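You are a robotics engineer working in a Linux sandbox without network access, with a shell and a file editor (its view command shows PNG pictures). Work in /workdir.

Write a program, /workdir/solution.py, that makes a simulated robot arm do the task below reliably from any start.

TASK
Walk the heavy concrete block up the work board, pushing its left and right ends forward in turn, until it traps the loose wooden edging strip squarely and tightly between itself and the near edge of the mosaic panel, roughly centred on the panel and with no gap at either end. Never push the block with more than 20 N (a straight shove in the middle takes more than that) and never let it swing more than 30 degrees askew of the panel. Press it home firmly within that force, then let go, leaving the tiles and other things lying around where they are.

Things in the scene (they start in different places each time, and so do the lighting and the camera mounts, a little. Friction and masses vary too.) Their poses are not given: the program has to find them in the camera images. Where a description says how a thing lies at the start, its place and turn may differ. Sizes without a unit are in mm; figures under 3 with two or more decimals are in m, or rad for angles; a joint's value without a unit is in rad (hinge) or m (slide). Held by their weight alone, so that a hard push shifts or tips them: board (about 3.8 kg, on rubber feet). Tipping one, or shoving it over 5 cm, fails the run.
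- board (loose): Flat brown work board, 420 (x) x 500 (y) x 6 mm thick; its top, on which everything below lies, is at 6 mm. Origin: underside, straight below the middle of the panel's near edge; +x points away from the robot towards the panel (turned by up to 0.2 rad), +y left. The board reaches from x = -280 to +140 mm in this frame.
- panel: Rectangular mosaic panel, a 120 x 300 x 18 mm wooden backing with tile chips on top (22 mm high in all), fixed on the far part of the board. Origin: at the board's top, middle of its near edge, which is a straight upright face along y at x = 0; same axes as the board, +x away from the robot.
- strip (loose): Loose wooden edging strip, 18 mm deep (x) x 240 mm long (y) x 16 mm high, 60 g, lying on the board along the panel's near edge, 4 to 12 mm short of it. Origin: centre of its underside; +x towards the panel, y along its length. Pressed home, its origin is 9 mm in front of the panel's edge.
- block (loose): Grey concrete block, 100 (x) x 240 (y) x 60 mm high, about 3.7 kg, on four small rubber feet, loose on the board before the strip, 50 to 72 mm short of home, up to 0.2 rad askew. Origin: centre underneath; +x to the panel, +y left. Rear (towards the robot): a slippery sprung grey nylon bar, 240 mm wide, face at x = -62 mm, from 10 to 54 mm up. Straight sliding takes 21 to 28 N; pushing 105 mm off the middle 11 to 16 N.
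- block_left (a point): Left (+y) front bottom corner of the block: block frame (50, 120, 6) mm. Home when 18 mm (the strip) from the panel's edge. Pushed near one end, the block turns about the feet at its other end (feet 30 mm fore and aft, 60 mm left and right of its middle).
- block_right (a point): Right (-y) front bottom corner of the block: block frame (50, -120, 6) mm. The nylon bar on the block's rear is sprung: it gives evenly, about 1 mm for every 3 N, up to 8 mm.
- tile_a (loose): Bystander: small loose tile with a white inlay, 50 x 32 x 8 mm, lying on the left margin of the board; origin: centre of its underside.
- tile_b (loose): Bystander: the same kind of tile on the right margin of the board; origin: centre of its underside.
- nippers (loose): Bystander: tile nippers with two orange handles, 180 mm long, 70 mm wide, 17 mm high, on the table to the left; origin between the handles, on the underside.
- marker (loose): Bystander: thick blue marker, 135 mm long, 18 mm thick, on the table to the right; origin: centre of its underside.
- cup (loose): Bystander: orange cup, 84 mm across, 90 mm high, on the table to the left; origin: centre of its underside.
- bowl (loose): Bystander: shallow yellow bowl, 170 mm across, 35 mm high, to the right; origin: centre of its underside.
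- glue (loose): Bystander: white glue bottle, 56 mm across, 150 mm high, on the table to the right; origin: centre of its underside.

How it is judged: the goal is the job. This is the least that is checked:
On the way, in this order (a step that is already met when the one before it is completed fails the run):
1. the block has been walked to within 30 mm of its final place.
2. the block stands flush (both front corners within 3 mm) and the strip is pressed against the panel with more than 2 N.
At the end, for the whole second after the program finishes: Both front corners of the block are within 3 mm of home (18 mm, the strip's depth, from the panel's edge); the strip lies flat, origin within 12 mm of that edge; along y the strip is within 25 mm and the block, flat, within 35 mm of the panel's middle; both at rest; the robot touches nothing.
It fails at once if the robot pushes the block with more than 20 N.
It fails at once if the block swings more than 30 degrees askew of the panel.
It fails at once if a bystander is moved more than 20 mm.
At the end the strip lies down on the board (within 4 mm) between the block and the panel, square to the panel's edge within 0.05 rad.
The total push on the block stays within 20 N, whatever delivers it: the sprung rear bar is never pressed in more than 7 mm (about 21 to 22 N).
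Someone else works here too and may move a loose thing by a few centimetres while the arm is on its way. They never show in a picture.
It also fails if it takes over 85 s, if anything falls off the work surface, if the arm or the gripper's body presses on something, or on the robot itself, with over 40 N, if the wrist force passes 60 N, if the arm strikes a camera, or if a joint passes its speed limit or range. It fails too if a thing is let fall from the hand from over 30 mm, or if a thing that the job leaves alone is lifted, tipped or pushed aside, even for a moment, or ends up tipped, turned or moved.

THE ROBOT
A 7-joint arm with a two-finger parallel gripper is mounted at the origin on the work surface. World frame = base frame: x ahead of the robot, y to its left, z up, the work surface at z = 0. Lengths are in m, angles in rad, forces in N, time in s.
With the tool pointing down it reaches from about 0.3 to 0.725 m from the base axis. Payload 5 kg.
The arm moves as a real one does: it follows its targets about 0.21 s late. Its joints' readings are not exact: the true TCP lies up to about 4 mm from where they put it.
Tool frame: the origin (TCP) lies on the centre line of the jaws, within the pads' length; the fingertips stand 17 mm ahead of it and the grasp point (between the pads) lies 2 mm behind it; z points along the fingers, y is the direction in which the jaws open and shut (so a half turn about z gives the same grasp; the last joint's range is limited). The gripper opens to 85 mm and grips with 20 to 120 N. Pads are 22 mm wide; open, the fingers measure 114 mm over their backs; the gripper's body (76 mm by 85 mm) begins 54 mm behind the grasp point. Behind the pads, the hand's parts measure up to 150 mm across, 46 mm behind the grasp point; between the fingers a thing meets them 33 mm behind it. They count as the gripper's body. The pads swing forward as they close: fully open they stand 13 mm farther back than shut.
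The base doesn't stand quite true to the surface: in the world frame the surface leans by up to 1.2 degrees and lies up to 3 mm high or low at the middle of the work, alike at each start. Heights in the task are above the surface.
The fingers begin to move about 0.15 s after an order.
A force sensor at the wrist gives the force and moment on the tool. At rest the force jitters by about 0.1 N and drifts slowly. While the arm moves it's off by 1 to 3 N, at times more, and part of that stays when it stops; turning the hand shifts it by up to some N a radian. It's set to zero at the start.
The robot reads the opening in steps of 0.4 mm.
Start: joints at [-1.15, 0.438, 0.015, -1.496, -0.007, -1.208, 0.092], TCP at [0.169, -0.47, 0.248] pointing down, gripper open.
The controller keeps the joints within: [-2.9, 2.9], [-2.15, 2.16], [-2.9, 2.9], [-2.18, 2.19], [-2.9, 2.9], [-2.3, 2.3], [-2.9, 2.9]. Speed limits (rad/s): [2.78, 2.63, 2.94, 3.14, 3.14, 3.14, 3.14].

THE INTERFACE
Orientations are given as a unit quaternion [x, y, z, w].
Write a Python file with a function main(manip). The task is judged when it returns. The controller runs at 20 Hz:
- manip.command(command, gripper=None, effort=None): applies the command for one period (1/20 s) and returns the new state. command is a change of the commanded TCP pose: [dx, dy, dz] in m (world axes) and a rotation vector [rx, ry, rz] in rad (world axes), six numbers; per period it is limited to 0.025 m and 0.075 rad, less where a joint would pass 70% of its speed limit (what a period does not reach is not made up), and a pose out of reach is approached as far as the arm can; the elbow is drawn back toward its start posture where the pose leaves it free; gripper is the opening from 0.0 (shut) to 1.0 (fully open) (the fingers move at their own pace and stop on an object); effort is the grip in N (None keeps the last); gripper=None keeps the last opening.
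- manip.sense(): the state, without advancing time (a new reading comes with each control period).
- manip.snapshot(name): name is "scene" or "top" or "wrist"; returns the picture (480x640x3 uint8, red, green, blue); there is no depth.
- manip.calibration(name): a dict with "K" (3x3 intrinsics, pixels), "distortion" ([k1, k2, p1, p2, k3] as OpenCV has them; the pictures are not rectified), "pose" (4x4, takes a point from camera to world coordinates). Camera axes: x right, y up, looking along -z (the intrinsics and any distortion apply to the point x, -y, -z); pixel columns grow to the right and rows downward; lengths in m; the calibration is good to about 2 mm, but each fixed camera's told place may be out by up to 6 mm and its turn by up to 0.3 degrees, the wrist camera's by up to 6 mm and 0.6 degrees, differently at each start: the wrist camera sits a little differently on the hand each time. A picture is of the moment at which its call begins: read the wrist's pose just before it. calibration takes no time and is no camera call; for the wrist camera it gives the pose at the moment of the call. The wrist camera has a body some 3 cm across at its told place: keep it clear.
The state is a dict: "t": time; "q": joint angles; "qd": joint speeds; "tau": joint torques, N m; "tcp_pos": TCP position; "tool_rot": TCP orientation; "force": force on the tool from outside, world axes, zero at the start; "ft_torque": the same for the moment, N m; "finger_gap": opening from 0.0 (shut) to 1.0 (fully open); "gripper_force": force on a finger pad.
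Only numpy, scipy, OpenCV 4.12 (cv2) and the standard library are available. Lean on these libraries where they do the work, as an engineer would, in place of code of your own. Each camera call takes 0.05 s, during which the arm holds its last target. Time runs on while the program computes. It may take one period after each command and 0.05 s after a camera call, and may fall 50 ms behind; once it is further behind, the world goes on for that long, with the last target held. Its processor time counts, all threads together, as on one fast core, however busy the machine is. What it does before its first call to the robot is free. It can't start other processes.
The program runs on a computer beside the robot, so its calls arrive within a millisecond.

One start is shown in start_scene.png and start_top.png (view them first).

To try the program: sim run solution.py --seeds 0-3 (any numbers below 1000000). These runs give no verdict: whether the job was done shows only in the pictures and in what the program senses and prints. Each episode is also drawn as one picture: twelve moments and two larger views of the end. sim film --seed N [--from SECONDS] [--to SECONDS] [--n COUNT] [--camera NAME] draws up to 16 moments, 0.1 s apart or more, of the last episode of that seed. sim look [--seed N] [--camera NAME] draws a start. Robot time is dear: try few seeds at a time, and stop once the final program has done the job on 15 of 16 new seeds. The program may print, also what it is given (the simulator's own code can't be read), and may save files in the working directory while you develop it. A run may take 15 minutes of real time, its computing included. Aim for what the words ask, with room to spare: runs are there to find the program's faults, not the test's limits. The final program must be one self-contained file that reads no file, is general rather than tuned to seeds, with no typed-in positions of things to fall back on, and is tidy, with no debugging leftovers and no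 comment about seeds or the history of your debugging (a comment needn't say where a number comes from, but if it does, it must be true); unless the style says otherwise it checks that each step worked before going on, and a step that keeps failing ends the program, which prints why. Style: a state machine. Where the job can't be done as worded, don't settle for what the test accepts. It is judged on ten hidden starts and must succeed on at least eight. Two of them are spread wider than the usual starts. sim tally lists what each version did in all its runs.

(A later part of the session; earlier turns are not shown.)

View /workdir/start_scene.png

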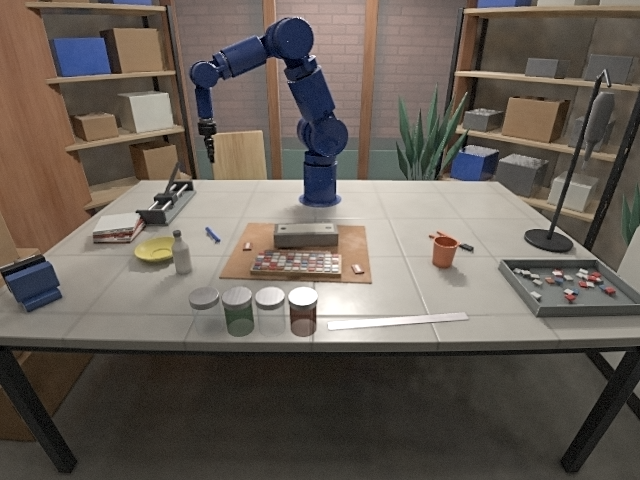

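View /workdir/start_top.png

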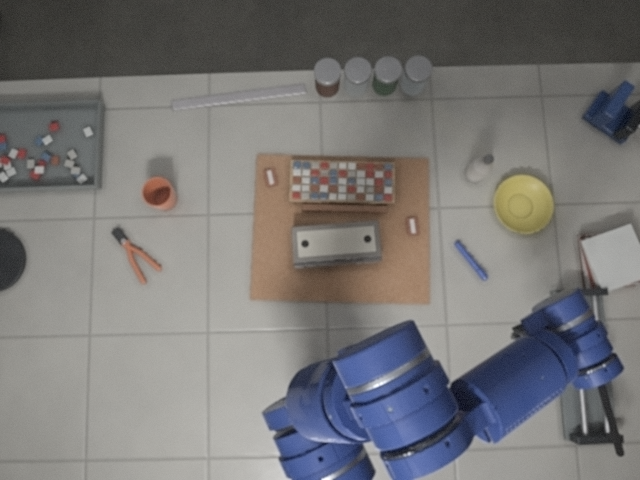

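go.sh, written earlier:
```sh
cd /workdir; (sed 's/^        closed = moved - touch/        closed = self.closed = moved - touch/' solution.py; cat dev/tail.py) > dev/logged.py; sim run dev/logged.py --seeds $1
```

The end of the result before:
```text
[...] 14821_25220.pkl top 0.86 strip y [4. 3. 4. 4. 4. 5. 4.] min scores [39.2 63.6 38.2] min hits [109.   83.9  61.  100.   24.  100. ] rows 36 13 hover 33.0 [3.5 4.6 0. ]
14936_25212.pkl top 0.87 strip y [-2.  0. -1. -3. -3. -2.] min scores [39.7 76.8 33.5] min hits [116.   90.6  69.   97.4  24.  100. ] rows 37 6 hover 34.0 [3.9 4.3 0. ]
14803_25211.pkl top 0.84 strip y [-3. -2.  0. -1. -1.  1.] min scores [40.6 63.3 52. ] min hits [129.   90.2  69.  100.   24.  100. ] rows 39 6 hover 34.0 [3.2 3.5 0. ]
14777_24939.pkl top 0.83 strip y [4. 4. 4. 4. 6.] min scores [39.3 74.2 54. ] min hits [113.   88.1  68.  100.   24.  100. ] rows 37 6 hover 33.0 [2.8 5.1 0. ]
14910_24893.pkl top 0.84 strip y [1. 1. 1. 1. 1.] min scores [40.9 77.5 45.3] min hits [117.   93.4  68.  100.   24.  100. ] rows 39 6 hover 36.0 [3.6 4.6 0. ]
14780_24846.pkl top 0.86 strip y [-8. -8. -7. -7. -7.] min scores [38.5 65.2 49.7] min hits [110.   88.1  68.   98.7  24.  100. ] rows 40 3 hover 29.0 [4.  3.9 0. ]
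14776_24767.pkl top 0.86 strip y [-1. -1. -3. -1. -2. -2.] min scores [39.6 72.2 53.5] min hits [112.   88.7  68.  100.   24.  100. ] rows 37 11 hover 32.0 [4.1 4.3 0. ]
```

```bash
cd /workdir; sed -i 's/absent_row < 0.65 \*/absent_row < 0.55 */' solution.py; bash dev/go.sh 2 | cut -c1-160;  bash dev/go.sh 5-7 | cut -c1-160
```

```text
seed 2: ran (64.18 s, 1.18 s of it while the program computed)
  peaks (forces smoothed over 0.04 s; joint_speed as a share of its limit): {'wrist_N': 17.12, 'joint_speed': 0.33}
  printed:
      2.3 look [ 0.6094 -0.0283  0.0019] blk [-0.1345  0.0042 -0.1389] pred None gaps 50.4 83.6 strip [-0.018  0.004 -0.   ]
      9.4   push -1 len 43.6 closed 39.5 swung tilt -0.02 off 8.3 Fmax 10.7 drag 9.8/10.7 Fz -3.9 0.3 q4 -2.13 z 8.0
     10.8 look [ 0.6096 -0.0291  0.002 ] blk [-0.1222  0.0053  0.1382] pred [-0.1218  0.0052  0.15  ] gaps 71.3 38.2 strip [-0.018  0.003 -0.   ]
     18.8   push +1 len 68.4 closed 68.5 arrived tilt 0.10 off 4.4 Fmax 15.6 drag 10.4/13.2 Fz -3.7 3.5 q4 -2.02 z 6.1
     20.3 look [ 0.6097 -0.0288  0.002 ] blk [-0.1012  0.001  -0.3067] pred [-0.1027  0.0022 -0.3147] gaps -0.7 71.7 strip [-0.011  0.004 -0.   ]
     28.4   push -1 len 64.9 closed 66.8 arrived tilt 0.07 off 6.7 Fmax 15.2 drag 10.0/10.6 Fz -4.1 4.7 q4 -2.09 z 8.0
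     29.8 look [ 0.61   -0.0287  0.0016] blk [-0.0825  0.0007  0.129 ] pred [-0.0824  0.0005  0.1232] gaps 30.3 -0.5 strip [-0.011  0.003 -0.   ]
     35.1   push +1 len 19.5 closed 16.4 swung tilt 0.10 off 4.0 Fmax 13.8 drag 11.5/13.8 Fz -3.7 1.3 q4 -1.92 z 5.8
     36.6 look [ 0.6099 -0.0285  0.0017] blk [-0.0764 -0.0001  0.0127] pred [-0.0768  0.0007  0.    ] gaps 9.9 6.9 strip [-0.013  0.004 -0.   ]
     42.1   push +1 len 9.2 closed 10.1 pressed tilt 0.10 off 4.0 Fmax 16.0 drag 10.2/10.4 Fz -4.2 2.4 q4 -1.85 z 7.0
     46.6   push -1 len 10.6 closed 12.6 pressed tilt 0.10 off 6.4 Fmax 17.4 drag 9.6/10.0 Fz -3.3 4.5 q4 -2.01 z 7.5
     50.3   push +1 len 4.9 closed 6.1 pressed tilt 0.10 off 3.6 Fmax 16.2 drag 0.0/0.0 Fz -3.3 3.5 q4 -1.83 z 5.8
     54.2   push -1 len 2.2 closed 3.2 pressed tilt 0.10 off 7.1 Fmax 16.8 drag 0.0/0.0 Fz -2.9 2.8 q4 -1.98 z 7.1
     57.5   push +1 len 1.0 closed 1.4 pressed tilt 0.10 off 4.4 Fmax 16.3 drag 0.0/0.0 Fz -1.7 3.9 q4 -1.81 z 5.6
     61.1   push -1 len 0.5 closed 0.8 pressed tilt 0.10 off 7.7 Fmax 16.5 drag 0.0/0.0 Fz -2.1 1.4 q4 -1.97 z 6.9
     62.6 look [ 0.6101 -0.0284  0.0013] blk [-0.0679  0.      0.0016] pred [-0.0681 -0.0003  0.001 ] gaps 0.0 -0.3 strip [-0.007  0.002 -0.   ]
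    Done: gaps 0.0 mm left, -0.3 mm right; off centre: block 0 mm, strip 2 mm.
    dev/logs/14821_26308.pkl
1 run
seed 5: ran (64.93 s, 1.18 s of it while the program computed)
  peaks (forces smoothed over 0.04 s; joint_speed as a share of its limit): {'wrist_N': 16.54, 'joint_speed': 0.31}
  printed:
      2.5 look [ 0.6829  0.0482 -0.0006] blk [-0.139   0.0147 -0.1044] pred None gaps 58.7 83.8 strip [-0.019 -0.002 -0.   ]
      8.4   push +1 len 29.5 closed 25.7 swung tilt 0.10 off -3.5 Fmax 13.6 drag 11.4/13.6 Fz -3.9 1.9 q4 -1.80 z 6.0
      9.9 look [ 0.6832  0.0477 -0.0004] blk [-0.1306  0.0112 -0.2798] pred [-0.1307  0.0124 -0.3   ] gaps 31.4 97.7 strip [-0.019 -0.002 -0.02 ]
     17.3   push -1 len 64.9 closed 60.5 swung tilt 0.10 off -1.0 Fmax 11.1 drag 9.6/11.1 Fz -4.0 2.0 q4 -2.01 z 7.8
     18.7 look [ 0.6834  0.0476 -0.0005] blk [-0.1132  0.0088  0.1453] pred [-0.1118  0.0113  0.15  ] gaps 63.1 28.4 strip [-0.019 -0.002 -0.   ]
     26.5   push +1 len 59.6 closed 59.6 arrived tilt 0.10 off -4.5 Fmax 15.0 drag 10.4/14.4 Fz -4.2 3.9 q4 -1.78 z 6.4
     28.0 look [ 0.6835  0.048  -0.0006] blk [-0.0954  0.007  -0.244 ] pred [-0.096   0.0068 -0.2492] gaps -0.1 57.9 strip [-0.016 -0.003 -0.06 ]
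     35.4   push -1 len 52.5 closed 53.1 arrived tilt 0.10 off -1.5 Fmax 13.8 drag 9.6/10.6 Fz -4.2 3.3 q4 -1.91 z 7.8
     37.0 look [ 0.6837  0.048  -0.001 ] blk [-0.0805  0.0059  0.1105] pred [-0.0802  0.007   0.1039] gaps 26.0 -0.5 strip [-0.009 -0.002  0.02 ]
     43.0   push +1 len 23.7 closed 24.3 arrived tilt 0.10 off -4.6 Fmax 14.8 drag 10.5/12.1 Fz -3.5 3.2 q4 -1.68 z 6.9
     47.5   push -1 len 10.3 closed 11.3 pressed tilt 0.10 off -2.1 Fmax 16.6 drag 9.7/10.0 Fz -2.9 4.7 q4 -1.81 z 7.6
     51.3   push +1 len 4.7 closed 5.4 pressed tilt 0.10 off -4.8 Fmax 16.3 drag 0.0/0.0 Fz -3.0 3.2 q4 -1.61 z 6.1
     55.1   push -1 len 2.2 closed 2.9 pressed tilt 0.10 off -1.9 Fmax 16.5 drag 0.0/0.0 Fz -2.5 5.0 q4 -1.79 z 6.9
     58.4   push +1 len 1.0 closed 1.2 pressed tilt 0.10 off -4.4 Fmax 16.5 drag 0.0/0.0 Fz -0.7 3.8 q4 -1.59 z 5.9
     61.9   push -1 len 0.5 closed 0.6 pressed tilt 0.10 off -1.5 Fmax 16.1 drag 0.0/0.0 Fz -1.0 2.3 q4 -1.78 z 6.9
     63.4 look [ 0.6837  0.0483 -0.001 ] blk [-0.0677  0.006   0.0018] pred [-0.0681  0.0058  0.001 ] gaps -0.1 -0.6 strip [-0.007 -0.002 -0.   ]
    Done: gaps -0.1 mm left, -0.6 mm right; off centre: block 6 mm, strip -2 mm.
    dev/logs/14720_26365.pkl
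seed 6: ran (52.53 s, 1.02 s of it while the program computed)
  peaks (forces smoothed over 0.04 s; joint_speed as a share of its limit): {'wrist_N': 16.15, 'joint_speed': 0.3}
  printed:
      2.6 look [0.7098 0.0455 0.0047] blk [-0.1253 -0.0106  0.1393] pred None gaps 74.4 41.1 strip [-0.016  0.001 -0.   ]
      9.4   push +1 len 43.7 closed 40.0 swung tilt 0.10 off 3.6 Fmax 10.4 drag 9.5/10.1 Fz -3.8 0.6 q4 -1.87 z 6.6
     10.8 look [0.71   0.0452 0.0045] blk [-0.1125 -0.0116 -0.1398] pred [-0.1126 -0.0116 -0.15  ] gaps 28.2 61.7 strip [-0.016  0.001 -0.   ]
     18.4   push -1 len 58.2 closed 58.8 arrived tilt 0.10 off 3.9 Fmax 14.9 drag 9.6/10.2 Fz -3.8 4.8 q4 -1.81 z 6.3
     19.9 look [0.7101 0.0453 0.0049] blk [-0.0952 -0.0099  0.247 ] pred [-0.0957 -0.0095  0.2457] gaps 58.1 -0.6 strip [-0.014  0.002  0.04 ]
     27.0   push +1 len 52.6 closed 53.3 arrived tilt 0.10 off 2.2 Fmax 14.8 drag 9.5/10.2 Fz -3.8 3.3 q4 -1.73 z 6.1
     28.5 look [0.7101 0.0456 0.0045] blk [-0.0797 -0.0095 -0.105 ] pred [-0.0799 -0.0099 -0.1016] gaps -0.6 24.5 strip [-0.01   0.002 -0.02 ]
     34.6   push -1 len 22.4 closed 23.7 arrived tilt 0.10 off 3.7 Fmax 14.5 drag 9.7/11.8 Fz -3.8 4.2 q4 -1.71 z 7.0
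     38.7   push +1 len 9.5 closed 11.0 pressed tilt 0.10 off 1.6 Fmax 16.2 drag 9.9/10.2 Fz -3.6 3.4 q4 -1.56 z 6.2
     42.5   push -1 len 4.4 closed 4.6 pressed tilt 0.10 off 4.3 Fmax 16.0 drag 0.0/0.0 Fz -2.7 4.2 q4 -1.67 z 6.9
     46.0   push +1 len 2.0 closed 2.2 pressed tilt 0.10 off 2.7 Fmax 16.3 drag 0.0/0.0 Fz -2.0 3.8 q4 -1.53 z 6.0
     49.5   push -1 len 0.9 closed 1.2 pressed tilt 0.10 off 4.1 Fmax 16.1 drag 0.0/0.0 Fz -1.4 4.3 q4 -1.65 z 6.4
     50.9 look [0.7103 0.0456 0.0044] blk [-0.068  -0.0095  0.0023] pred [-0.0682 -0.0094  0.002 ] gaps 0.2 -0.3 strip [-0.008  0.003 -0.   ]
    Done: gaps 0.2 mm left, -0.3 mm right; off centre: block -9 mm, strip 3 mm.
    dev/logs/14746_26355.pkl
seed 7: ran (56.11 s, 0.96 s of it while the program computed)
  peaks (forces smoothed over 0.04 s; joint_speed as a share of its limit): {'wrist_N': 16.83, 'joint_speed': 0.38}
  printed:
      2.5 look [0.5691 0.0744 0.0033] blk [-0.1222 -0.0004 -0.0901] pred None gaps 43.6 65.2 strip [-0.018  0.006 -0.   ]
     10.7   push -1 len 63.4 closed 62.9 arrived tilt -0.10 off 4.5 Fmax 14.7 drag 9.6/10.2 Fz -3.2 4.5 q4 -2.14 z 7.6
     12.1 look [0.5694 0.0739 0.0032] blk [-0.1038  0.0026  0.3321] pred [-0.1042  0.003   0.3299] gaps 77.7 -0.6 strip [-0.01   0.007  0.02 ]
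     20.0   push +1 len 70.2 closed 73.0 arrived tilt 0.10 off 1.9 Fmax 13.8 drag 9.3/9.9 Fz -3.8 2.4 q4 -2.11 z 5.9
     21.5 look [0.5698 0.0741 0.0033] blk [-0.0834  0.0035 -0.1403] pred [-0.0835  0.0032 -0.133 ] gaps -0.9 32.7 strip [-0.009  0.008 -0.   ]
     26.7   push -1 len 21.2 closed 17.1 swung tilt 0.03 off 3.4 Fmax 10.0 drag 9.4/9.9 Fz -4.1 1.4 q4 -2.08 z 6.3
     28.2 look [0.5697 0.0743 0.0031] blk [-0.0779  0.0031 -0.0139] pred [-0.0772  0.0035  0.    ] gaps 8.3 11.6 strip [-0.01   0.008 -0.   ]
     33.9   push -1 len 10.8 closed 11.2 pressed tilt 0.09 off 3.6 Fmax 16.1 drag 9.5/9.8 Fz -3.1 4.0 q4 -2.09 z 7.0
     38.4   push +1 len 12.6 closed 14.6 pressed tilt 0.10 off 1.8 Fmax 16.4 drag 9.5/10.4 Fz -3.1 4.8 q4 -1.88 z 6.8
     42.4   push -1 len 5.8 closed 7.0 pressed tilt 0.10 off 2.9 Fmax 16.8 drag 0.0/0.0 Fz -3.2 4.8 q4 -2.11 z 6.7
     46.0   push +1 len 2.7 closed 3.6 pressed tilt 0.10 off 2.8 Fmax 16.1 drag 0.0/0.0 Fz -2.8 5.0 q4 -1.85 z 6.1
     49.6   push -1 len 1.2 closed 1.8 pressed tilt 0.10 off 3.4 Fmax 16.9 drag 0.0/0.0 Fz -2.5 1.0 q4 -2.09 z 6.4
     53.1   push +1 len 0.6 closed 0.7 pressed tilt 0.10 off 3.4 Fmax 16.8 drag 0.0/0.0 Fz -1.6 4.7 q4 -1.84 z 6.1
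     54.5 look [0.5698 0.0743 0.003 ] blk [-0.0676  0.0026 -0.003 ] pred [-0.0681  0.0032 -0.0012] gaps -0.7 -0.0 strip [-0.007  0.008 -0.   ]
    Done: gaps -0.7 mm left, -0.0 mm right; off centre: block 3 mm, strip 8 mm.
    dev/logs/14602_26359.pkl
3 run
```

```bash
cd /workdir; python3 - <<'E'
s=open('solution.py').read()
a='''                blind_strokes = np.log(TIGHT_GAP / max(widest_gap(now), TIGHT_GAP)) / np.log(GAP_RATIO)
                time = STROKE_TIME * (len(strokes) + blind_strokes) + sum(a for _, a in strokes) * LEVER / FAST_PUSH
'''
assert a in s
s=s.replace(a,'''                narrow, wide = sorted((gap(now, 1), gap(now, -1)))
                still_open = max(wide + narrow / GAP_RATIO, TIGHT_GAP)
                count = len(strokes) + np.log(TIGHT_GAP / still_open) / np.log(GAP_RATIO)
                time = STROKE_TIME * count + sum(a for _, a in strokes) * LEVER / FAST_PUSH
''')
open('solution.py','w').write(s)
t=open('dev/tail.py').read()
t=t.replace("log.append((cur[0],p.copy(),dict(arm.state),arm.force.copy()))","log.append((cur[0],p.copy(),dict(arm.state),arm.force.copy(),job.stroke and job.stroke.side))")
open('dev/tail.py','w').write(t)
E
cd dev; cat > stripforce.py <<'E'
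import pickle,sys,numpy as np,itertools
from scipy.spatial.transform import Rotation as R
np.set_printoptions(precision=2,suppress=True,linewidth=200)
for f in sys.argv[1:]:
    log,pics=pickle.load(open(f,'rb'));S=[]
    for k,g in itertools.groupby(log,lambda l:l[0]):
        if k!='push':continue
        g=list(g);board=pics[-1][3]
        side=np.sign((np.linalg.inv(board)@np.r_[g[0][1],1])[1]);rows=[]
        for l in g:
            x=R.from_quat(l[2]['tool_rot']).apply([1,0,0]);a=np.arctan2(x[1],x[0])+.06*side
            F=R.from_rotvec([0,0,-a]).apply(-l[3]);rows.append((F[0]+F[1]*side*58/158,-F[2],F[0]))
        S.append(np.array(rows))
    A=np.vstack([r[np.where(r[:,2]>8)[0][8:-18]] for r in S if (r[:,2]>8).sum()>35])
    c=np.polyfit(A[:,1],A[:,0],1)
    N=[np.convolve(r[:,0]-np.polyval([max(c[0],.6),c[1]+(max(c[0],.6)-c[0])*-A[:,1].mean()],r[:,1]),np.ones(3)/3).max()*158/164 for r in S[-4:]]
    print(f[-15:],'turning force = %.2f*down + %.1f'%tuple(c),'est. strip force, last 4 presses',np.array(N))
E
python3 stripforce.py $(ls -t logs/*|head -8)
```

```text
14720_26365.pkl turning force = 0.51*down + 10.8 est. strip force, last 4 presses [6.36 4.87 5.97 5.64]
14602_26359.pkl turning force = 0.49*down + 10.3 est. strip force, last 4 presses [4.36 4.68 7.66 5.76]
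14746_26355.pkl turning force = 0.49*down + 10.3 est. strip force, last 4 presses [6.35 4.82 6.26 6.89]
14821_26308.pkl turning force = 0.49*down + 10.8 est. strip force, last 4 presses [5.32 4.45 5.96 6.79]
14720_25221.pkl turning force = 0.58*down + 10.6 est. strip force, last 4 presses [5.87 5.4  6.27 6.83]
14821_25220.pkl turning force = 0.57*down + 10.9 est. strip force, last 4 presses [4.71 6.05 6.03 6.59]
14936_25212.pkl turning force = 0.56*down + 11.0 est. strip force, last 4 presses [6.28 7.28 6.47 6.82]
14803_25211.pkl turning force = 0.57*down + 10.9 est. strip force, last 4 presses [6.49 5.05 5.68 7.32]
```

```bash
cd /workdir; python3 - <<'E'
s=open('solution.py').read()
def rep(a,b):
    global s
    assert s.count(a)==1,(a,s.count(a)); s=s.replace(a,b)
def between(a,b,new):
    global s
    i=s.index(a);j=s.index(b,i);s=s[:i]+new+s[j:]
rep("        self.offset = None      # where the bar is felt, relative to where the camera puts it\n","        self.offsets = {}       # by side: where the bar is felt, relative to where the camera puts it\n")
between("        known = self.offset is not None","    def survey",'''        standoff = STANDOFF if side in self.offsets else FIRST_STANDOFF
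        self.stroke = Stroke(self.board, self.block, side, angle, self.offsets.get(side, 0.0), standoff)

''')
rep("self.offset = stroke.offset + stroke.touch","self.offsets[stroke.side] = stroke.offset + stroke.touch")
rep("bar > 0.016","bar > 0.85 * self.standoff")
between("    def run(self):","    def way_up",'''    def run(self):
        state = self.survey
        while state:
            try:
                state = state()
            except StepFailed as problem:
                print(f"{state.__name__}: {problem}")
                state = self.recover(state)

    def recover(self, failed):
        """After a failed step, start again from a fresh picture, a few times at most."""
        self.failures += 1
        if failed == self.give_up:
            return None
        if self.failures > MAX_FAILURES or self.arm.state["t"] > STOP_TIME:
            print(f"Stopping: the step '{failed.__name__}' failed and no tries or no time are left.")
            return self.give_up
        return self.survey if self.board is None else self.look

''')
between("    def decide(self):","        if self.arm.state[\"t\"] > LAST",'''    def is_home(self):
        return len(self.pressed) == 2 and widest_gap(self.block) < FLUSH_GAP

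    def decide(self):
        if self.is_home():
            return self.report
''')
between("    def report(self):","    def give_up",'''    def report(self):
        left, right = gap(self.block, 1), gap(self.block, -1)
        trapped = min(left, right) > -0.003 and self.strip[0] > -0.012 and abs(self.strip[2]) < 0.05
        centred = abs(self.block[1]) < BLOCK_OFF_CENTRE and abs(self.strip[1]) < STRIP_OFF_CENTRE
        faults = [text for ok, text in ((self.is_home(), "the block is not pressed home"),
                                        (trapped, "the strip is not squarely trapped"),
                                        (centred, "the work is off centre")) if not ok]
        print("Not done: " + ", ".join(faults) + "." if faults else "Done.",
              f"Gaps: left {1000 * left:.1f} mm, right {1000 * right:.1f} mm.",
              f"Off centre: block {1000 * self.block[1]:.0f} mm, strip {1000 * self.strip[1]:.0f} mm.")

''')
open('solution.py','w').write(s)
t=open('dev/tail.py').read().replace(";off=job.offset","").replace("1e3*job.offset:","1e3*job.offsets[s.side]:")
open('dev/tail.py','w').write(t)
E
sed -n '1,65p;290,620p' solution.py
```

```text
"""Walk the concrete block up the board until it clamps the strip against the mosaic panel.

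The top camera finds the board, the wrist camera measures panel, strip and block, and the shut
fingers push the two ends of the block's sprung bar in turn under a force guard.
Units are m, rad, N and s. The board frame has its origin on the board's top, at the middle of the
panel's near edge; a block pose is (x, y, yaw) in that frame; side is +1 (left) or -1 (right).
"""
import itertools
from collections import deque

import cv2
import numpy as np
from scipy.optimize import brentq, least_squares
from scipy.spatial.transform import Rotation

# Board, panel and strip
BOARD_TOP = 0.006
BOARD_X, BOARD_HALF_Y = (-0.280, 0.140), 0.250
PANEL_HALF = (0.060, 0.150)
CHIP_TOP = 0.022
CHIP_HALF, CHIP_PITCH = (0.0092, 0.011), (0.0224, 0.026)    # 5 rows of 11, centred on the panel
STRIP_DEPTH, STRIP_HALF_Y, STRIP_TOP = 0.018, 0.120, 0.016

# Block
BLOCK_HALF = (0.050, 0.120)
BLOCK_TOP = 0.060
PLATE_HALF = (0.036, 0.106)
DOT_Y, DOT_RADIUS = 0.086, 0.011
BAR_X, BAR_TOP = -0.062, 0.054
BAR_STIFFNESS = 2550.0                  # N/m, bar and hand in series
PIVOT_X, PIVOT_Y = -0.003, 0.044         # the block turns about this point at its far end

# Arm and hand
PERIOD = 0.05
NOSE = np.array([0.011, 0.0, 0.017])    # leading edge of the shut fingertips, tool frame
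WRIST = np.array([0.0, 0.0, -0.342])    # wrist centre, tool frame
WRIST_MIN_RADIUS = 0.368                # nearer to the base axis, the elbow meets its limit
HAND_OUTLINE = [(NOSE[0], side * y, z) for side in (1, -1) for y, z in
                [(0.02, 0.019), (0.022, -0.02), (0.04, -0.02), (0.075, -0.05), (0.075, -0.07)][::side]]

# Strategy
LOOK_HEIGHT, LOOK_TILT = 0.215, 0.17
HOVER_HEIGHT = 0.085
PUSH_Y = 0.107
LEVER = PUSH_Y + PIVOT_Y
GAP_RATIO = (BLOCK_HALF[1] - PIVOT_Y) / (BLOCK_HALF[1] + PIVOT_Y)   # gap opened per gap closed
MAX_SKEW = 0.30
FIRST_STANDOFF, STANDOFF = 0.020, 0.010
FAST_PUSH, SLOW_PUSH, SLOW_ZONE = 0.022, 0.003, 0.005
OUTWARD_SLOPE = 0.3
TOUCH_FORCE, BUMP_FORCE = 4.0, 10.0
STOP_STIFFNESS, CLEAR_STIFFNESS = 2000.0, 1000.0    # N/m of command allowed for: near home; in the clear
OVERSHOOT = 1.2                         # the force still rises this much once the arm is told to stop
PRESS_FORCE = (17.0, 17.8)              # for a block that slides easily; for one that does not
BLIND_GAP = 0.015                       # smaller gaps are closed by touch, without a look between
TIGHT_GAP, FLUSH_GAP = 0.0005, 0.0015   # aimed for; accepted in the last picture
BLOCK_OFF_CENTRE, STRIP_OFF_CENTRE = 0.035, 0.025
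MAX_FAILURES = 3
STROKE_TIME, LAST_STROKE_TIME, STOP_TIME = 4.5, 75.0, 80.5


class StepFailed(Exception):
    """A step did not have the expected result."""



    def misses(p):
        panel_place, block_place = places(p)
        lean = panel_place[:2, 2] / 0.02
        return np.r_[panel.misses(panel_place), block.misses(block_place), lean]

    p = np.r_[np.zeros(6), pose]
    for reach in (0.005, 0.004, 0.002):
        panel = EdgeFit(picture, places(p)[0], PANEL_EDGES, reach)
        block = EdgeFit(picture, places(p)[1], BLOCK_EDGES, 1.5 * reach)
        p = least_squares(misses, p, loss="cauchy", f_scale=250 * reach, x_scale=0.01, ftol=1e-4).x
    panel_place, block_place = places(p)
    panel.confirm(panel_place, "panel", 50)
    near_row, absent_row = (EdgeFit(picture, panel_place, edges, 0.002).hits(panel_place)
                            for edges in (NEAR_ROW_EDGES, ABSENT_ROW_EDGES))
    if not absent_row < 0.55 * len(NEAR_ROW_EDGES) < near_row:
        raise StepFailed("the panel's nearest row of chips is not recognised")
    block.confirm(block_place, "block", 30)
    EdgeFit(picture, block_place, DOT_EDGES, 0.003).confirm(block_place, "block's pair of dots", 8)
    return panel_place, p[6:]


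def find_strip(picture, board):
    """Pose of the strip: unlike the speckled board, it is smooth along its length, and redder."""
    view = PlanView(picture, board, STRIP_TOP, (-0.08, 0.0), (-0.21, 0.21), 0.001)
    speckle = cv2.blur(np.abs(cv2.Sobel(np.log(view.light), -1, 1, 0)), (5, 3))
    brown = view.valid & (view.greyness() < 0)
    if not brown.any():
        raise StepFailed("the strip is not in view")
    smooth = np.where(brown, np.clip(2 - 3 * speckle / np.percentile(speckle[brown], 60), -1, 1), -1)
    redder = np.where(brown, np.clip(50 * (view.hue - np.median(view.hue[brown])) - 1, -1, 1), -1)
    pose, score = view.match([((smooth + 2 * redder) / 3, strip_pattern)], (0.045, 0.14),
                             np.arange(-0.2, 0.21, 0.02))
    if score < 0.2:
        raise StepFailed("the strip is not recognised")
    return pose


# ---------------------------------------------------------------- walking model

def swing(pose, side, angle):
    """The block's pose after its `side` end has been pushed forward through `angle`."""
    pivot = np.array([PIVOT_X, -side * PIVOT_Y, 0])
    yaw = pose[2] - side * angle
    x, y, _ = carry(flat_frame(pose), pivot) - carry(flat_frame((0, 0, yaw)), pivot)
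    return np.array([x, y, yaw])


def gap(pose, side):
    """How far a front corner is short of home."""
    return -STRIP_DEPTH - carry(flat_frame(pose), (BLOCK_HALF[0], side * BLOCK_HALF[1], 0))[0]


def widest_gap(pose):
    return max(gap(pose, 1), gap(pose, -1))


def angle_to_home(pose, side):
    def left_over(angle):
        return gap(swing(pose, side, angle), side)

    if left_over(0) <= 0:
        return 0.0
    return brentq(left_over, 0, 1, xtol=1e-4) if left_over(1) < 0 else 1.0


def plan_stroke(pose, time_left):
    """(side, angle) of the first stroke of the walk that best trades time against centring.

    The block travels along its own heading, so swinging it further one way than the other steers it.
    """
    if widest_gap(pose) < 2 * BLIND_GAP:
        side = 1 if gap(pose, 1) > gap(pose, -1) else -1
        return side, angle_to_home(pose, side)
    plans = []
    for side, left, right in itertools.product((1, -1), *[(0.0, MAX_SKEW / 2, MAX_SKEW)] * 2):
        now, strokes = pose, []
        for _ in range(12):
            angle = min((left if side > 0 else right) + side * now[2], angle_to_home(now, side))
            if angle > 0.02:
                strokes.append((side, angle))
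                now = swing(now, side, angle)
            side = -side
            if widest_gap(now) < BLIND_GAP:
                narrow, wide = sorted((gap(now, 1), gap(now, -1)))
                still_open = max(wide + narrow / GAP_RATIO, TIGHT_GAP)
                count = len(strokes) + np.log(TIGHT_GAP / still_open) / np.log(GAP_RATIO)
                time = STROKE_TIME * count + sum(a for _, a in strokes) * LEVER / FAST_PUSH
                plans.append((time + 10 * max(0.0, time - time_left) + (now[1] / 0.004) ** 2, strokes[0]))
                break
    if not plans:
        raise StepFailed("the block is too far from the panel to walk it there")
    return min(plans)[1]


# ---------------------------------------------------------------- arm

def hand_pose(place, nose, tilt, turn=0.0):
    """TCP pose that puts the nose at a point of `place`, fingers down and tilted towards its +x."""
    rotation = Rotation.from_matrix(place[:3, :3]) * Rotation.from_euler("ZYX", (turn, -tilt, np.pi))
    return carry(place, nose) - rotation.apply(NOSE), rotation


class Arm:
    """Keeps track of the commanded TCP pose and of the force sensor's zero."""

    def __init__(self, manip):
        self.manip = manip
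        self.state = manip.sense()
        self.position, self.rotation = self.measured()
        self.readings = deque([np.array(self.state["force"])], maxlen=5)
        self.zero = np.zeros(3)

    def measured(self):
        return np.array(self.state["tcp_pos"]), Rotation.from_quat(self.state["tool_rot"])

    @property
    def force(self):
        return self.readings[-1] - self.zero

    @property
    def lag(self):
        return self.position - self.state["tcp_pos"]

    def step(self, position, rotation):
        change = np.r_[position - self.position, (rotation * self.rotation.inv()).as_rotvec()]
        self.state = self.manip.command(change, gripper=0.0, effort=60.0)
        self.position, self.rotation = position, rotation
        self.readings.append(np.array(self.state["force"]))

    def move(self, *poses, speed=0.35, guarded=True):
        """Run through `poses` with rounded corners; if guarded, back off from any bump."""
        legs, start, previous = [], 0.0, (self.position, self.rotation)
        for pose in poses:
            shift, turn = pose[0] - previous[0], (pose[1] * previous[1].inv()).as_rotvec()
            duration = 0.3 + max(np.linalg.norm(shift) / speed, np.linalg.norm(turn) / 0.9)
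            legs.append((start, duration, shift, turn))
            start, previous = start + duration - 0.15, pose
        trail = [(self.position, self.rotation)]
        for t in np.arange(PERIOD, start + 0.15 + PERIOD, PERIOD):
            position, rotation = trail[0]
            for begin, duration, shift, turn in legs:
                u = np.clip((t - begin) / duration, 0, 1)
                u = u * u * (3 - 2 * u)
                position, rotation = position + u * shift, Rotation.from_rotvec(u * turn) * rotation
            self.step(position, rotation)
            trail.append((position, rotation))
            if guarded and np.linalg.norm(self.force) > BUMP_FORCE:
                for pose in trail[:-12:-1]:
                    self.step(*pose)
                raise StepFailed("the hand bumped into something")

    def settle(self, periods):
        """Wait for the arm to arrive at the commanded pose."""
        for count in range(1, 30):
            self.step(self.position, self.rotation)
            if count >= periods and np.linalg.norm(self.lag) < 0.004:
                return
        self.position, self.rotation = self.measured()
        raise StepFailed("the arm did not reach its target")

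    def tare(self):
        self.zero = np.mean(self.readings, 0)

    def picture(self, camera):
        self.state = self.manip.sense()
        calibration = self.manip.calibration(camera)
        picture = Picture(self.manip.snapshot(camera), calibration)
        if camera == "wrist":
            picture.hide(frame(*self.measured()), HAND_OUTLINE)
        return picture


class Stroke:
    """One push on one end of the bar. `travel` is 0 where the nose is expected to meet the bar."""

    def __init__(self, board, pose, side, angle, offset, standoff):
        self.board, self.pose, self.side = board, pose, side
        self.offset, self.standoff = offset, standoff
        self.to_home = LEVER * angle_to_home(pose, side)
        self.seats = LEVER * angle > self.to_home - SLOW_ZONE
        self.length = self.to_home if self.seats else LEVER * angle
        self.touch, self.closed, self.drag = None, 0.0, []
        # Fingertips first where the reach allows; near the base the hand must lean over the block.
        for self.tilt in np.arange(0.10, -0.36, -0.01):
            self.height = np.interp(self.tilt, (-0.1, 0.1), (0.034, 0.026))
            position, rotation = self.start()
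            if np.hypot(*(position + rotation.apply(WRIST))[:2]) > WRIST_MIN_RADIUS:
                break

    def place(self, swung):
        return self.board @ flat_frame(swing(self.pose, self.side, swung / LEVER))

    def hand(self, travel, swung, outward, height):
        """TCP pose after `travel`, of which `swung` has gone into turning the block."""
        overhang = max(0.0, -self.tilt) * (BAR_TOP - self.height)
        nose = (BAR_X - overhang + self.offset + travel - swung, self.side * (PUSH_Y + outward), height)
        # Turned a little more than the block, the outer pad touches: the longest lever.
        return hand_pose(self.place(swung), nose, self.tilt, -0.06 * self.side)

    def start(self, height=None):
        return self.hand(-self.standoff, 0.0, -OUTWARD_SLOPE * self.standoff, height or self.height)

    def drive(self, arm, limit):
        """Push without passing the force `limit`, then let go. Returns why the push ended."""
        travel, swung, outward, height = -self.standoff, 0.0, -OUTWARD_SLOPE * self.standoff, self.height
        on_its_way = deque([0.0], maxlen=4)     # commanded, but not yet carried out by the arm
        while True:
            axis, force = self.place(swung)[:3, 0], np.linalg.norm(arm.force)
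            squeeze = -(arm.force @ axis) / BAR_STIFFNESS
            bar = travel - arm.lag @ axis - squeeze
            if self.touch is None and force > TOUCH_FORCE:
                self.touch = bar
            if self.touch is not None:
                self.closed = bar - self.touch
            ahead = self.closed + sum(on_its_way)
            outcome = self.outcome(bar, ahead, force, limit, arm.state["t"])
            if outcome:
                break

            # Keep the motion under way so small that a dead stop would not take the force past the limit.
            moving = self.closed > 0.001
            clear = moving and ahead < self.to_home - SLOW_ZONE
            room = (limit - force) / (CLEAR_STIFFNESS if clear else STOP_STIFFNESS) - sum(on_its_way)
            fastest = min(FAST_PUSH * PERIOD, on_its_way[-1] + (0.0002 if self.touch is None else 0.0001))
            advance = max(SLOW_PUSH * PERIOD, min(0.5 * room, fastest))
            on_its_way.append(advance)
            travel += advance
            if moving:
                swung = min(swung + advance, max(swung, ahead), self.to_home)
            if clear:
                self.drag.append(force)
            else:
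                outward = min(outward + OUTWARD_SLOPE * advance, 0.005)
            # Slipping outwards and upwards, the nose's friction helps the turn and unloads the near feet.
            if self.touch is None:
                height += 0.15 * advance * (travel > -STANDOFF)
            else:
                height += 0.0004 * PERIOD * max(0.0, arm.force[2] + 3.0)
            height = min(height, BAR_TOP - 0.012)
            arm.step(*self.hand(travel, swung, outward, height))

        arm.step(*self.hand(travel - 0.005, swung, outward, height + 0.002))
        arm.move(self.hand(travel - squeeze - STANDOFF - 0.003, swung, outward, height + 0.003),
                 speed=0.15, guarded=False)
        return outcome

    def outcome(self, bar, ahead, force, limit, time):
        if force > limit - OVERSHOOT:
            return "pressed" if self.closed > self.to_home - 0.006 else "the block jammed short of home"
        if self.touch is None and bar > 0.85 * self.standoff:
            return "the bar was not where it was seen"
        if self.touch is not None and not self.seats and ahead > self.length:
            return "swung"
        if len(self.drag) > 10 and self.closed > self.to_home - 0.003 and force > np.median(self.drag) + 3.5:
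            return "arrived"
        if self.closed > self.to_home + 0.012:
            return "the block met no resistance at home"
        return "time has run out" if time > STOP_TIME else None


# ---------------------------------------------------------------- state machine

class Job:
    """Each state is a method that checks its own result and returns the next state."""

    def __init__(self, manip):
        self.arm = Arm(manip)
        self.board = self.block = self.strip = self.stroke = None
        self.offsets = {}       # by side: where the bar is felt, relative to where the camera puts it
        self.pressed = set()    # ends pressed home since the block last moved appreciably
        self.press_force = PRESS_FORCE[1]
        self.failures = 0

    def run(self):
        state = self.survey
        while state:
            try:
                state = state()
            except StepFailed as problem:
                print(f"{state.__name__}: {problem}")
                state = self.recover(state)

    def recover(self, failed):
        """After a failed step, start again from a fresh picture, a few times at most."""
        self.failures += 1
        if failed == self.give_up:
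            return None
        if self.failures > MAX_FAILURES or self.arm.state["t"] > STOP_TIME:
            print(f"Stopping: the step '{failed.__name__}' failed and no tries or no time are left.")
            return self.give_up
        return self.survey if self.board is None else self.look

    def way_up(self):
        """The waypoint straight above the hand, if the hand is down beside the block."""
        rise = self.board[2, 3] + HOVER_HEIGHT + NOSE[2] - self.arm.position[2]
        return [(self.arm.position + (0, 0, rise), self.arm.rotation)] if rise > 0.01 else []

    def new_stroke(self, side, angle):
        standoff = STANDOFF if side in self.offsets else FIRST_STANDOFF
        self.stroke = Stroke(self.board, self.block, side, angle, self.offsets.get(side, 0.0), standoff)

    def survey(self):
        self.board = find_board(self.arm.picture("top"))
        return self.look

    def look(self):
        x = -0.105 if self.block is None else np.clip(self.block[0], -0.105, -0.07)
        height = LOOK_HEIGHT + 0.04 * self.failures
        self.arm.move(*self.way_up(), hand_pose(self.board, (x, 0, height), LOOK_TILT))
        self.arm.settle(6)
        self.arm.tare()
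        picture = self.arm.picture("wrist")
        self.board, self.block = find_panel_and_block(picture, self.board)
        self.strip = find_strip(picture, self.board)
        return self.decide

    def is_home(self):
        return len(self.pressed) == 2 and widest_gap(self.block) < FLUSH_GAP

    def decide(self):
        if self.is_home():
            return self.report
        if self.arm.state["t"] > LAST_STROKE_TIME:
            print("Stopping: no time is left for another stroke.")
            return self.report
        self.pressed.clear()
        self.new_stroke(*plan_stroke(self.block, LAST_STROKE_TIME - self.arm.state["t"]))
        return self.descend

    def descend(self):
```

```bash
cd /workdir; python3 - <<'E'
s=open('solution.py').read()
def rep(a,b):
    global s
    assert s.count(a)==1,(a,s.count(a)); s=s.replace(a,b)
def between(a,b,new):
    global s
    i=s.index(a);j=s.index(b,i);s=s[:i]+new+s[j:]
rep("0.044         # the block","0.044        # the block")
between("# Strategy","class StepFailed",'''# Looking
LOOK_HEIGHT, LOOK_TILT = 0.215, 0.17    # of the nose, for a picture of panel, strip and block
HOVER_HEIGHT = 0.085                    # of the nose, clear of the block's top
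MOVED_DISTANCE = 0.013                  # a greater difference between two views means a moved block

# Walking
PUSH_Y = 0.107
LEVER = PUSH_Y + PIVOT_Y
GAP_RATIO = (BLOCK_HALF[1] - PIVOT_Y) / (BLOCK_HALF[1] + PIVOT_Y)   # gap opened per gap closed
MAX_SKEW = 0.30
FIRST_STANDOFF, STANDOFF = 0.020, 0.010     # from the bar: before and after that end has been felt
FAST_PUSH, SLOW_PUSH = 0.022, 0.003         # m/s
SLOW_ZONE = 0.005                           # before home
OUTWARD_SLOPE, UPWARD_SLOPE = 0.3, 0.15     # of the nose's way into the bar
BLIND_GAP = 0.015                           # smaller gaps are closed by touch, without a look between
TIGHT_GAP, FLUSH_GAP = 0.0005, 0.0015       # aimed for; accepted in the last picture
BLOCK_OFF_CENTRE, STRIP_OFF_CENTRE = 0.035, 0.025

# Forces
TOUCH_FORCE, BUMP_FORCE = 4.0, 10.0
PRESS_FORCE = (17.0, 17.8)                  # for a block that slides easily; for one that does not
OVERSHOOT = 1.2                             # allowance for the rise after the arm is told to stop
STOP_STIFFNESS, CLEAR_STIFFNESS = 2000.0, 1000.0    # N per m commanded: where it may stop; in the clear
LIFT_FORCE, LIFT_GAIN = 3.0, 0.0004         # upward drag on the bar aimed for; m/s per N short of it

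# Limits
MAX_FAILURES = 3
STROKE_TIME, LAST_STROKE_TIME, STOP_TIME = 4.5, 75.0, 80.5


''')
rep("end)) > 0.013:","end)) > MOVED_DISTANCE:")
rep("height += 0.15 * advance * (travel > -STANDOFF)","height += UPWARD_SLOPE * advance * (travel > -STANDOFF)")
rep("0.0004 * PERIOD * max(0.0, arm.force[2] + 3.0)","LIFT_GAIN * PERIOD * max(0.0, arm.force[2] + LIFT_FORCE)")
rep("# Keep the motion under way so small that a dead stop would not take the force past the limit.","# The arm acts late: keep the motion still under way within the force that is left.")
rep('''            if clear:
                self.drag.append(force)
            else:
                outward = min(outward + OUTWARD_SLOPE * advance, 0.005)
            # Slipping outwards and upwards, the nose's friction helps the turn and unloads the near feet.
''','''            # Slipping outwards and upwards, the nose's friction helps the turn and unloads the near feet.
            if clear:
                self.drag.append(force)
            else:
                outward = min(outward + OUTWARD_SLOPE * advance, 0.005)
''')
rep('''    def outcome(self, bar, ahead, force, limit, time):
''','''    def outcome(self, bar, ahead, force, limit, time):
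        """None to go on; "swung", "arrived" or "pressed" for a good end; otherwise what went wrong."""
''')
rep("        self.touch, self.closed, self.drag = None, 0.0, []\n","        self.touch = None       # travel at which the bar was met\n        self.closed = 0.0       # how far this end has moved since\n        self.drag = []          # forces felt while it slid freely\n")
open('solution.py','w').write(s)
E
cat solution.py dev/tail.py > dev/upset.py; cat >> dev/upset.py <<'E'
_dec=Job.decide;_n=[0]
def decide(self):
    _n[0]+=1
    if _n[0]==1:self.block=self.block+(.022,0,0);print('UPSET: block really 22 mm nearer the robot')
    if _n[0]==2:self.block=self.block+(0,.022,0);print('UPSET: block really 22 mm to the right')
    return _dec(self)
Job.decide=decide
_p=Job.descend;_m=[0]
def descend(self):
    _m[0]+=1
    r=_p(self)
    if _m[0]==3:
        print('UPSET: block really 20 mm further on');self.block=self.block-(.02,0,0);self.new_stroke(self.stroke.side,.3);self.arm.move(self.stroke.start())
    return r
Job.descend=descend
E
sim run dev/upset.py --seeds 28 | grep -v pivot | cut -c1-160; bash dev/go.sh 31-33 | cut -c1-160
```

```text
seed 28: stopped at 20.34 s: the force at the wrist passed 60 N (20.34 s, 0.82 s of it while the program computed)
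  peaks (forces smoothed over 0.04 s; joint_speed as a share of its limit): {'wrist_N': 61.17, 'joint_speed': 0.33}
  printed:
      2.6 look [0.5802 0.1065 0.0007] blk [-0.1285  0.0098  0.1229] pred None gaps 75.6 46.1 strip [-0.019 -0.003  0.02 ]
    UPSET: block really 22 mm nearer the robot
    descend: the block has been moved
      5.2 look [0.5806 0.1063 0.0004] blk [-0.1286  0.0091  0.1264] pred [-0.1065  0.0098  0.1229] gaps 76.1 45.9 strip [-0.019 -0.003 -0.   ]
    UPSET: block really 22 mm to the right
    descend: the block has been moved
      8.4 look [0.5809 0.1061 0.0003] blk [-0.1283  0.0094  0.1263] pred [-0.1286  0.0311  0.1264] gaps 75.8 45.6 strip [-0.019 -0.003  0.02 ]
    UPSET: block really 20 mm further on
     16.7   push +1 len 45.3 closed 41.7 swung tilt 0.10 off 16.1 Fmax 12.4 drag 10.4/12.4 Fz -4.1 1.7 q4 -2.01 z 9.6
     18.2 look [0.5808 0.1059 0.0009] blk [-0.1158  0.006  -0.1511] pred [-0.1352  0.0082 -0.1737] gaps 30.3 66.4 strip [-0.019 -0.002  0.02 ]
    dev/logs/14867_26456.pkl
seed 28 drawn, picture: /workdir/pics/film_18_28.png
1 run
seed 31: ran (51.42 s, 0.97 s of it while the program computed)
  peaks (forces smoothed over 0.04 s; joint_speed as a share of its limit): {'wrist_N': 16.71, 'joint_speed': 0.37}
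  printed:
      2.4 look [0.5842 0.0365 0.0035] blk [-0.1186 -0.0058  0.1949] pred None gaps 74.8 28.3 strip [-0.017 -0.007 -0.   ]
      9.2   push +1 len 52.1 closed 47.7 swung tilt 0.03 off -1.6 Fmax 9.9 drag 9.5/9.9 Fz -3.8 0.3 q4 -2.15 z 5.0
     10.6 look [0.5845 0.0359 0.0036] blk [-0.1025 -0.0063 -0.1387] pred [-0.1035 -0.0065 -0.15  ] gaps 18.4 51.6 strip [-0.017 -0.008 -0.   ]
     18.1   push -1 len 48.0 closed 50.2 arrived tilt 0.02 off -0.3 Fmax 12.5 drag 8.7/9.3 Fz -3.6 2.0 q4 -2.08 z 6.8
     19.6 look [0.5847 0.0362 0.0036] blk [-0.0893 -0.0064  0.1897] pred [-0.0886 -0.0051  0.1794] gaps 44.8 -0.4 strip [-0.01  -0.007  0.02 ]
     26.2   push +1 len 40.7 closed 40.3 arrived tilt 0.10 off -2.1 Fmax 14.1 drag 9.4/9.8 Fz -3.6 1.9 q4 -2.08 z 5.9
     27.7 look [0.5847 0.0364 0.0033] blk [-0.0769 -0.0061 -0.0805] pred [-0.0775 -0.0066 -0.0802] gaps -0.6 18.7 strip [-0.01  -0.007 -0.   ]
     33.7   push -1 len 17.1 closed 18.3 pressed tilt 0.10 off 0.2 Fmax 16.2 drag 9.1/9.7 Fz -3.4 4.4 q4 -2.05 z 7.3
     37.7   push +1 len 7.2 closed 8.3 pressed tilt 0.10 off -3.6 Fmax 16.6 drag 0.0/0.0 Fz -3.2 3.5 q4 -1.93 z 6.0
     41.4   push -1 len 3.3 closed 4.4 pressed tilt 0.10 off 0.3 Fmax 16.9 drag 0.0/0.0 Fz -2.9 4.5 q4 -2.03 z 6.5
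     44.9   push +1 len 1.5 closed 1.7 pressed tilt 0.10 off -2.8 Fmax 16.4 drag 0.0/0.0 Fz -1.8 4.6 q4 -1.92 z 6.1
     48.3   push -1 len 0.7 closed 0.9 pressed tilt 0.10 off 0.9 Fmax 15.9 drag 0.0/0.0 Fz -1.8 1.7 q4 -2.03 z 6.4
     49.8 look [0.5848 0.0366 0.0033] blk [-0.0678 -0.0067  0.0016] pred [-0.0682 -0.0059  0.0015] gaps -0.0 -0.4 strip [-0.007 -0.007 -0.   ]
    Done. Gaps: left -0.0 mm, right -0.4 mm. Off centre: block -7 mm, strip -7 mm.
    dev/logs/14769_26499.pkl
seed 32: ran (53.22 s, 0.97 s of it while the program computed)
  peaks (forces smoothed over 0.04 s; joint_speed as a share of its limit): {'wrist_N': 16.34, 'joint_speed': 0.33}
  printed:
      2.4 look [ 0.6774 -0.0465  0.0048] blk [-0.1218 -0.001   0.0166] pred None gaps 55.8 51.9 strip [-0.017  0.008  0.02 ]
      9.2   push -1 len 42.8 closed 39.4 swung tilt 0.10 off 4.0 Fmax 12.1 drag 10.3/11.6 Fz -3.9 1.0 q4 -1.94 z 6.9
     10.7 look [ 0.6778 -0.0465  0.0052] blk [-0.1091  0.0019  0.2911] pred [-0.1097  0.0018  0.3   ] gaps 77.7 8.8 strip [-0.017  0.007  0.02 ]
     19.4   push +1 len 71.0 closed 73.2 arrived tilt 0.10 off -1.7 Fmax 14.7 drag 9.8/10.5 Fz -4.0 3.3 q4 -1.95 z 6.3
     20.9 look [ 0.6781 -0.046   0.0047] blk [-0.089   0.002  -0.1873] pred [-0.0886  0.0016 -0.1791] gaps -0.5 44.2 strip [-0.01   0.006 -0.02 ]
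     27.6   push -1 len 40.2 closed 40.2 arrived tilt 0.10 off 3.7 Fmax 15.0 drag 10.0/10.9 Fz -4.1 4.7 q4 -1.82 z 6.4
     29.2 look [ 0.6782 -0.0458  0.0047] blk [-0.0767  0.0017  0.0795] pred [-0.0773  0.0021  0.0788] gaps 18.4 -0.6 strip [-0.01   0.007  0.02 ]
     35.4   push +1 len 16.8 closed 18.2 pressed tilt 0.10 off -1.3 Fmax 16.3 drag 10.8/11.3 Fz -4.8 3.9 q4 -1.76 z 7.2
     39.5   push -1 len 7.1 closed 8.5 pressed tilt 0.10 off 2.3 Fmax 16.5 drag 0.0/0.0 Fz -3.6 4.4 q4 -1.75 z 6.8
     43.2   push +1 len 3.2 closed 4.2 pressed tilt 0.10 off -1.1 Fmax 16.3 drag 0.0/0.0 Fz -3.2 3.7 q4 -1.70 z 6.4
     46.8   push -1 len 1.5 closed 1.9 pressed tilt 0.10 off 3.1 Fmax 16.2 drag 0.0/0.0 Fz -2.5 4.1 q4 -1.74 z 6.3
     50.2   push +1 len 0.7 closed 1.0 pressed tilt 0.10 off -0.5 Fmax 16.5 drag 0.0/0.0 Fz -0.9 3.2 q4 -1.69 z 6.3
     51.6 look [ 0.6781 -0.0456  0.0048] blk [-0.0678  0.0015 -0.0015] pred [-0.0682  0.0015 -0.0015] gaps -0.4 -0.0 strip [-0.007  0.008 -0.   ]
    Done. Gaps: left -0.4 mm, right -0.0 mm. Off centre: block 1 mm, strip 8 mm.
    dev/logs/14775_26506.pkl
seed 33: ran (54.73 s, 0.92 s of it while the program computed)
  peaks (forces smoothed over 0.04 s; joint_speed as a share of its limit): {'wrist_N': 16.06, 'joint_speed': 0.33}
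  printed:
      2.6 look [0.6994 0.0506 0.0014] blk [-0.1357  0.0002 -0.1787] pred None gaps 47.1 89.8 strip [-0.018 -0.002 -0.   ]
     10.7   push -1 len 72.3 closed 68.7 swung tilt 0.10 off -1.6 Fmax 12.1 drag 10.0/12.1 Fz -4.3 2.1 q4 -2.03 z 7.2
     12.1 look [0.6998 0.0502 0.0012] blk [-0.1154  0.0009  0.2993] pred [-0.1149  0.0029  0.3   ] gaps 85.0 14.3 strip [-0.017 -0.003 -0.   ]
     20.8   push +1 len 78.2 closed 78.6 arrived tilt 0.10 off -6.4 Fmax 14.2 drag 9.8/11.1 Fz -3.9 4.8 q4 -1.84 z 5.8
     22.2 look [0.6998 0.0508 0.0013] blk [-0.0928  0.0026 -0.2234] pred [-0.0928  0.0003 -0.2186] gaps -0.5 52.6 strip [-0.013 -0.003 -0.04 ]
     29.2   push -1 len 47.8 closed 48.0 arrived tilt 0.10 off -2.3 Fmax 14.9 drag 10.0/10.7 Fz -4.3 4.2 q4 -1.85 z 6.8
     30.7 look [0.7    0.0511 0.001 ] blk [-0.079   0.0011  0.0963] pred [-0.0789  0.0026  0.0929] gaps 22.8 -0.3 strip [-0.01  -0.003  0.02 ]
     36.6   push +1 len 20.8 closed 21.7 arrived tilt 0.10 off -6.8 Fmax 14.1 drag 9.9/11.9 Fz -3.2 2.9 q4 -1.63 z 7.7
     40.8   push -1 len 9.1 closed 11.0 pressed tilt 0.10 off -4.3 Fmax 16.0 drag 10.5/10.6 Fz -3.1 3.8 q4 -1.76 z 6.6
     44.6   push +1 len 4.2 closed 5.3 pressed tilt 0.10 off -7.0 Fmax 16.1 drag 0.0/0.0 Fz -3.2 2.9 q4 -1.57 z 6.4
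     48.3   push -1 len 1.9 closed 2.7 pressed tilt 0.10 off -3.3 Fmax 16.0 drag 0.0/0.0 Fz -2.5 4.4 q4 -1.74 z 6.5
     51.7   push +1 len 0.9 closed 1.2 pressed tilt 0.10 off -6.3 Fmax 16.3 drag 0.0/0.0 Fz -0.7 3.4 q4 -1.56 z 6.4
     53.1 look [0.7001 0.0512 0.0007] blk [-0.0679  0.0019 -0.0058] pred [-0.0682  0.0009 -0.0019] gaps -0.8 0.6 strip [-0.007 -0.003 -0.   ]
    Done. Gaps: left -0.8 mm, right 0.6 mm. Off centre: block 2 mm, strip -3 mm.
    dev/logs/14698_26507.pkl
3 run
```

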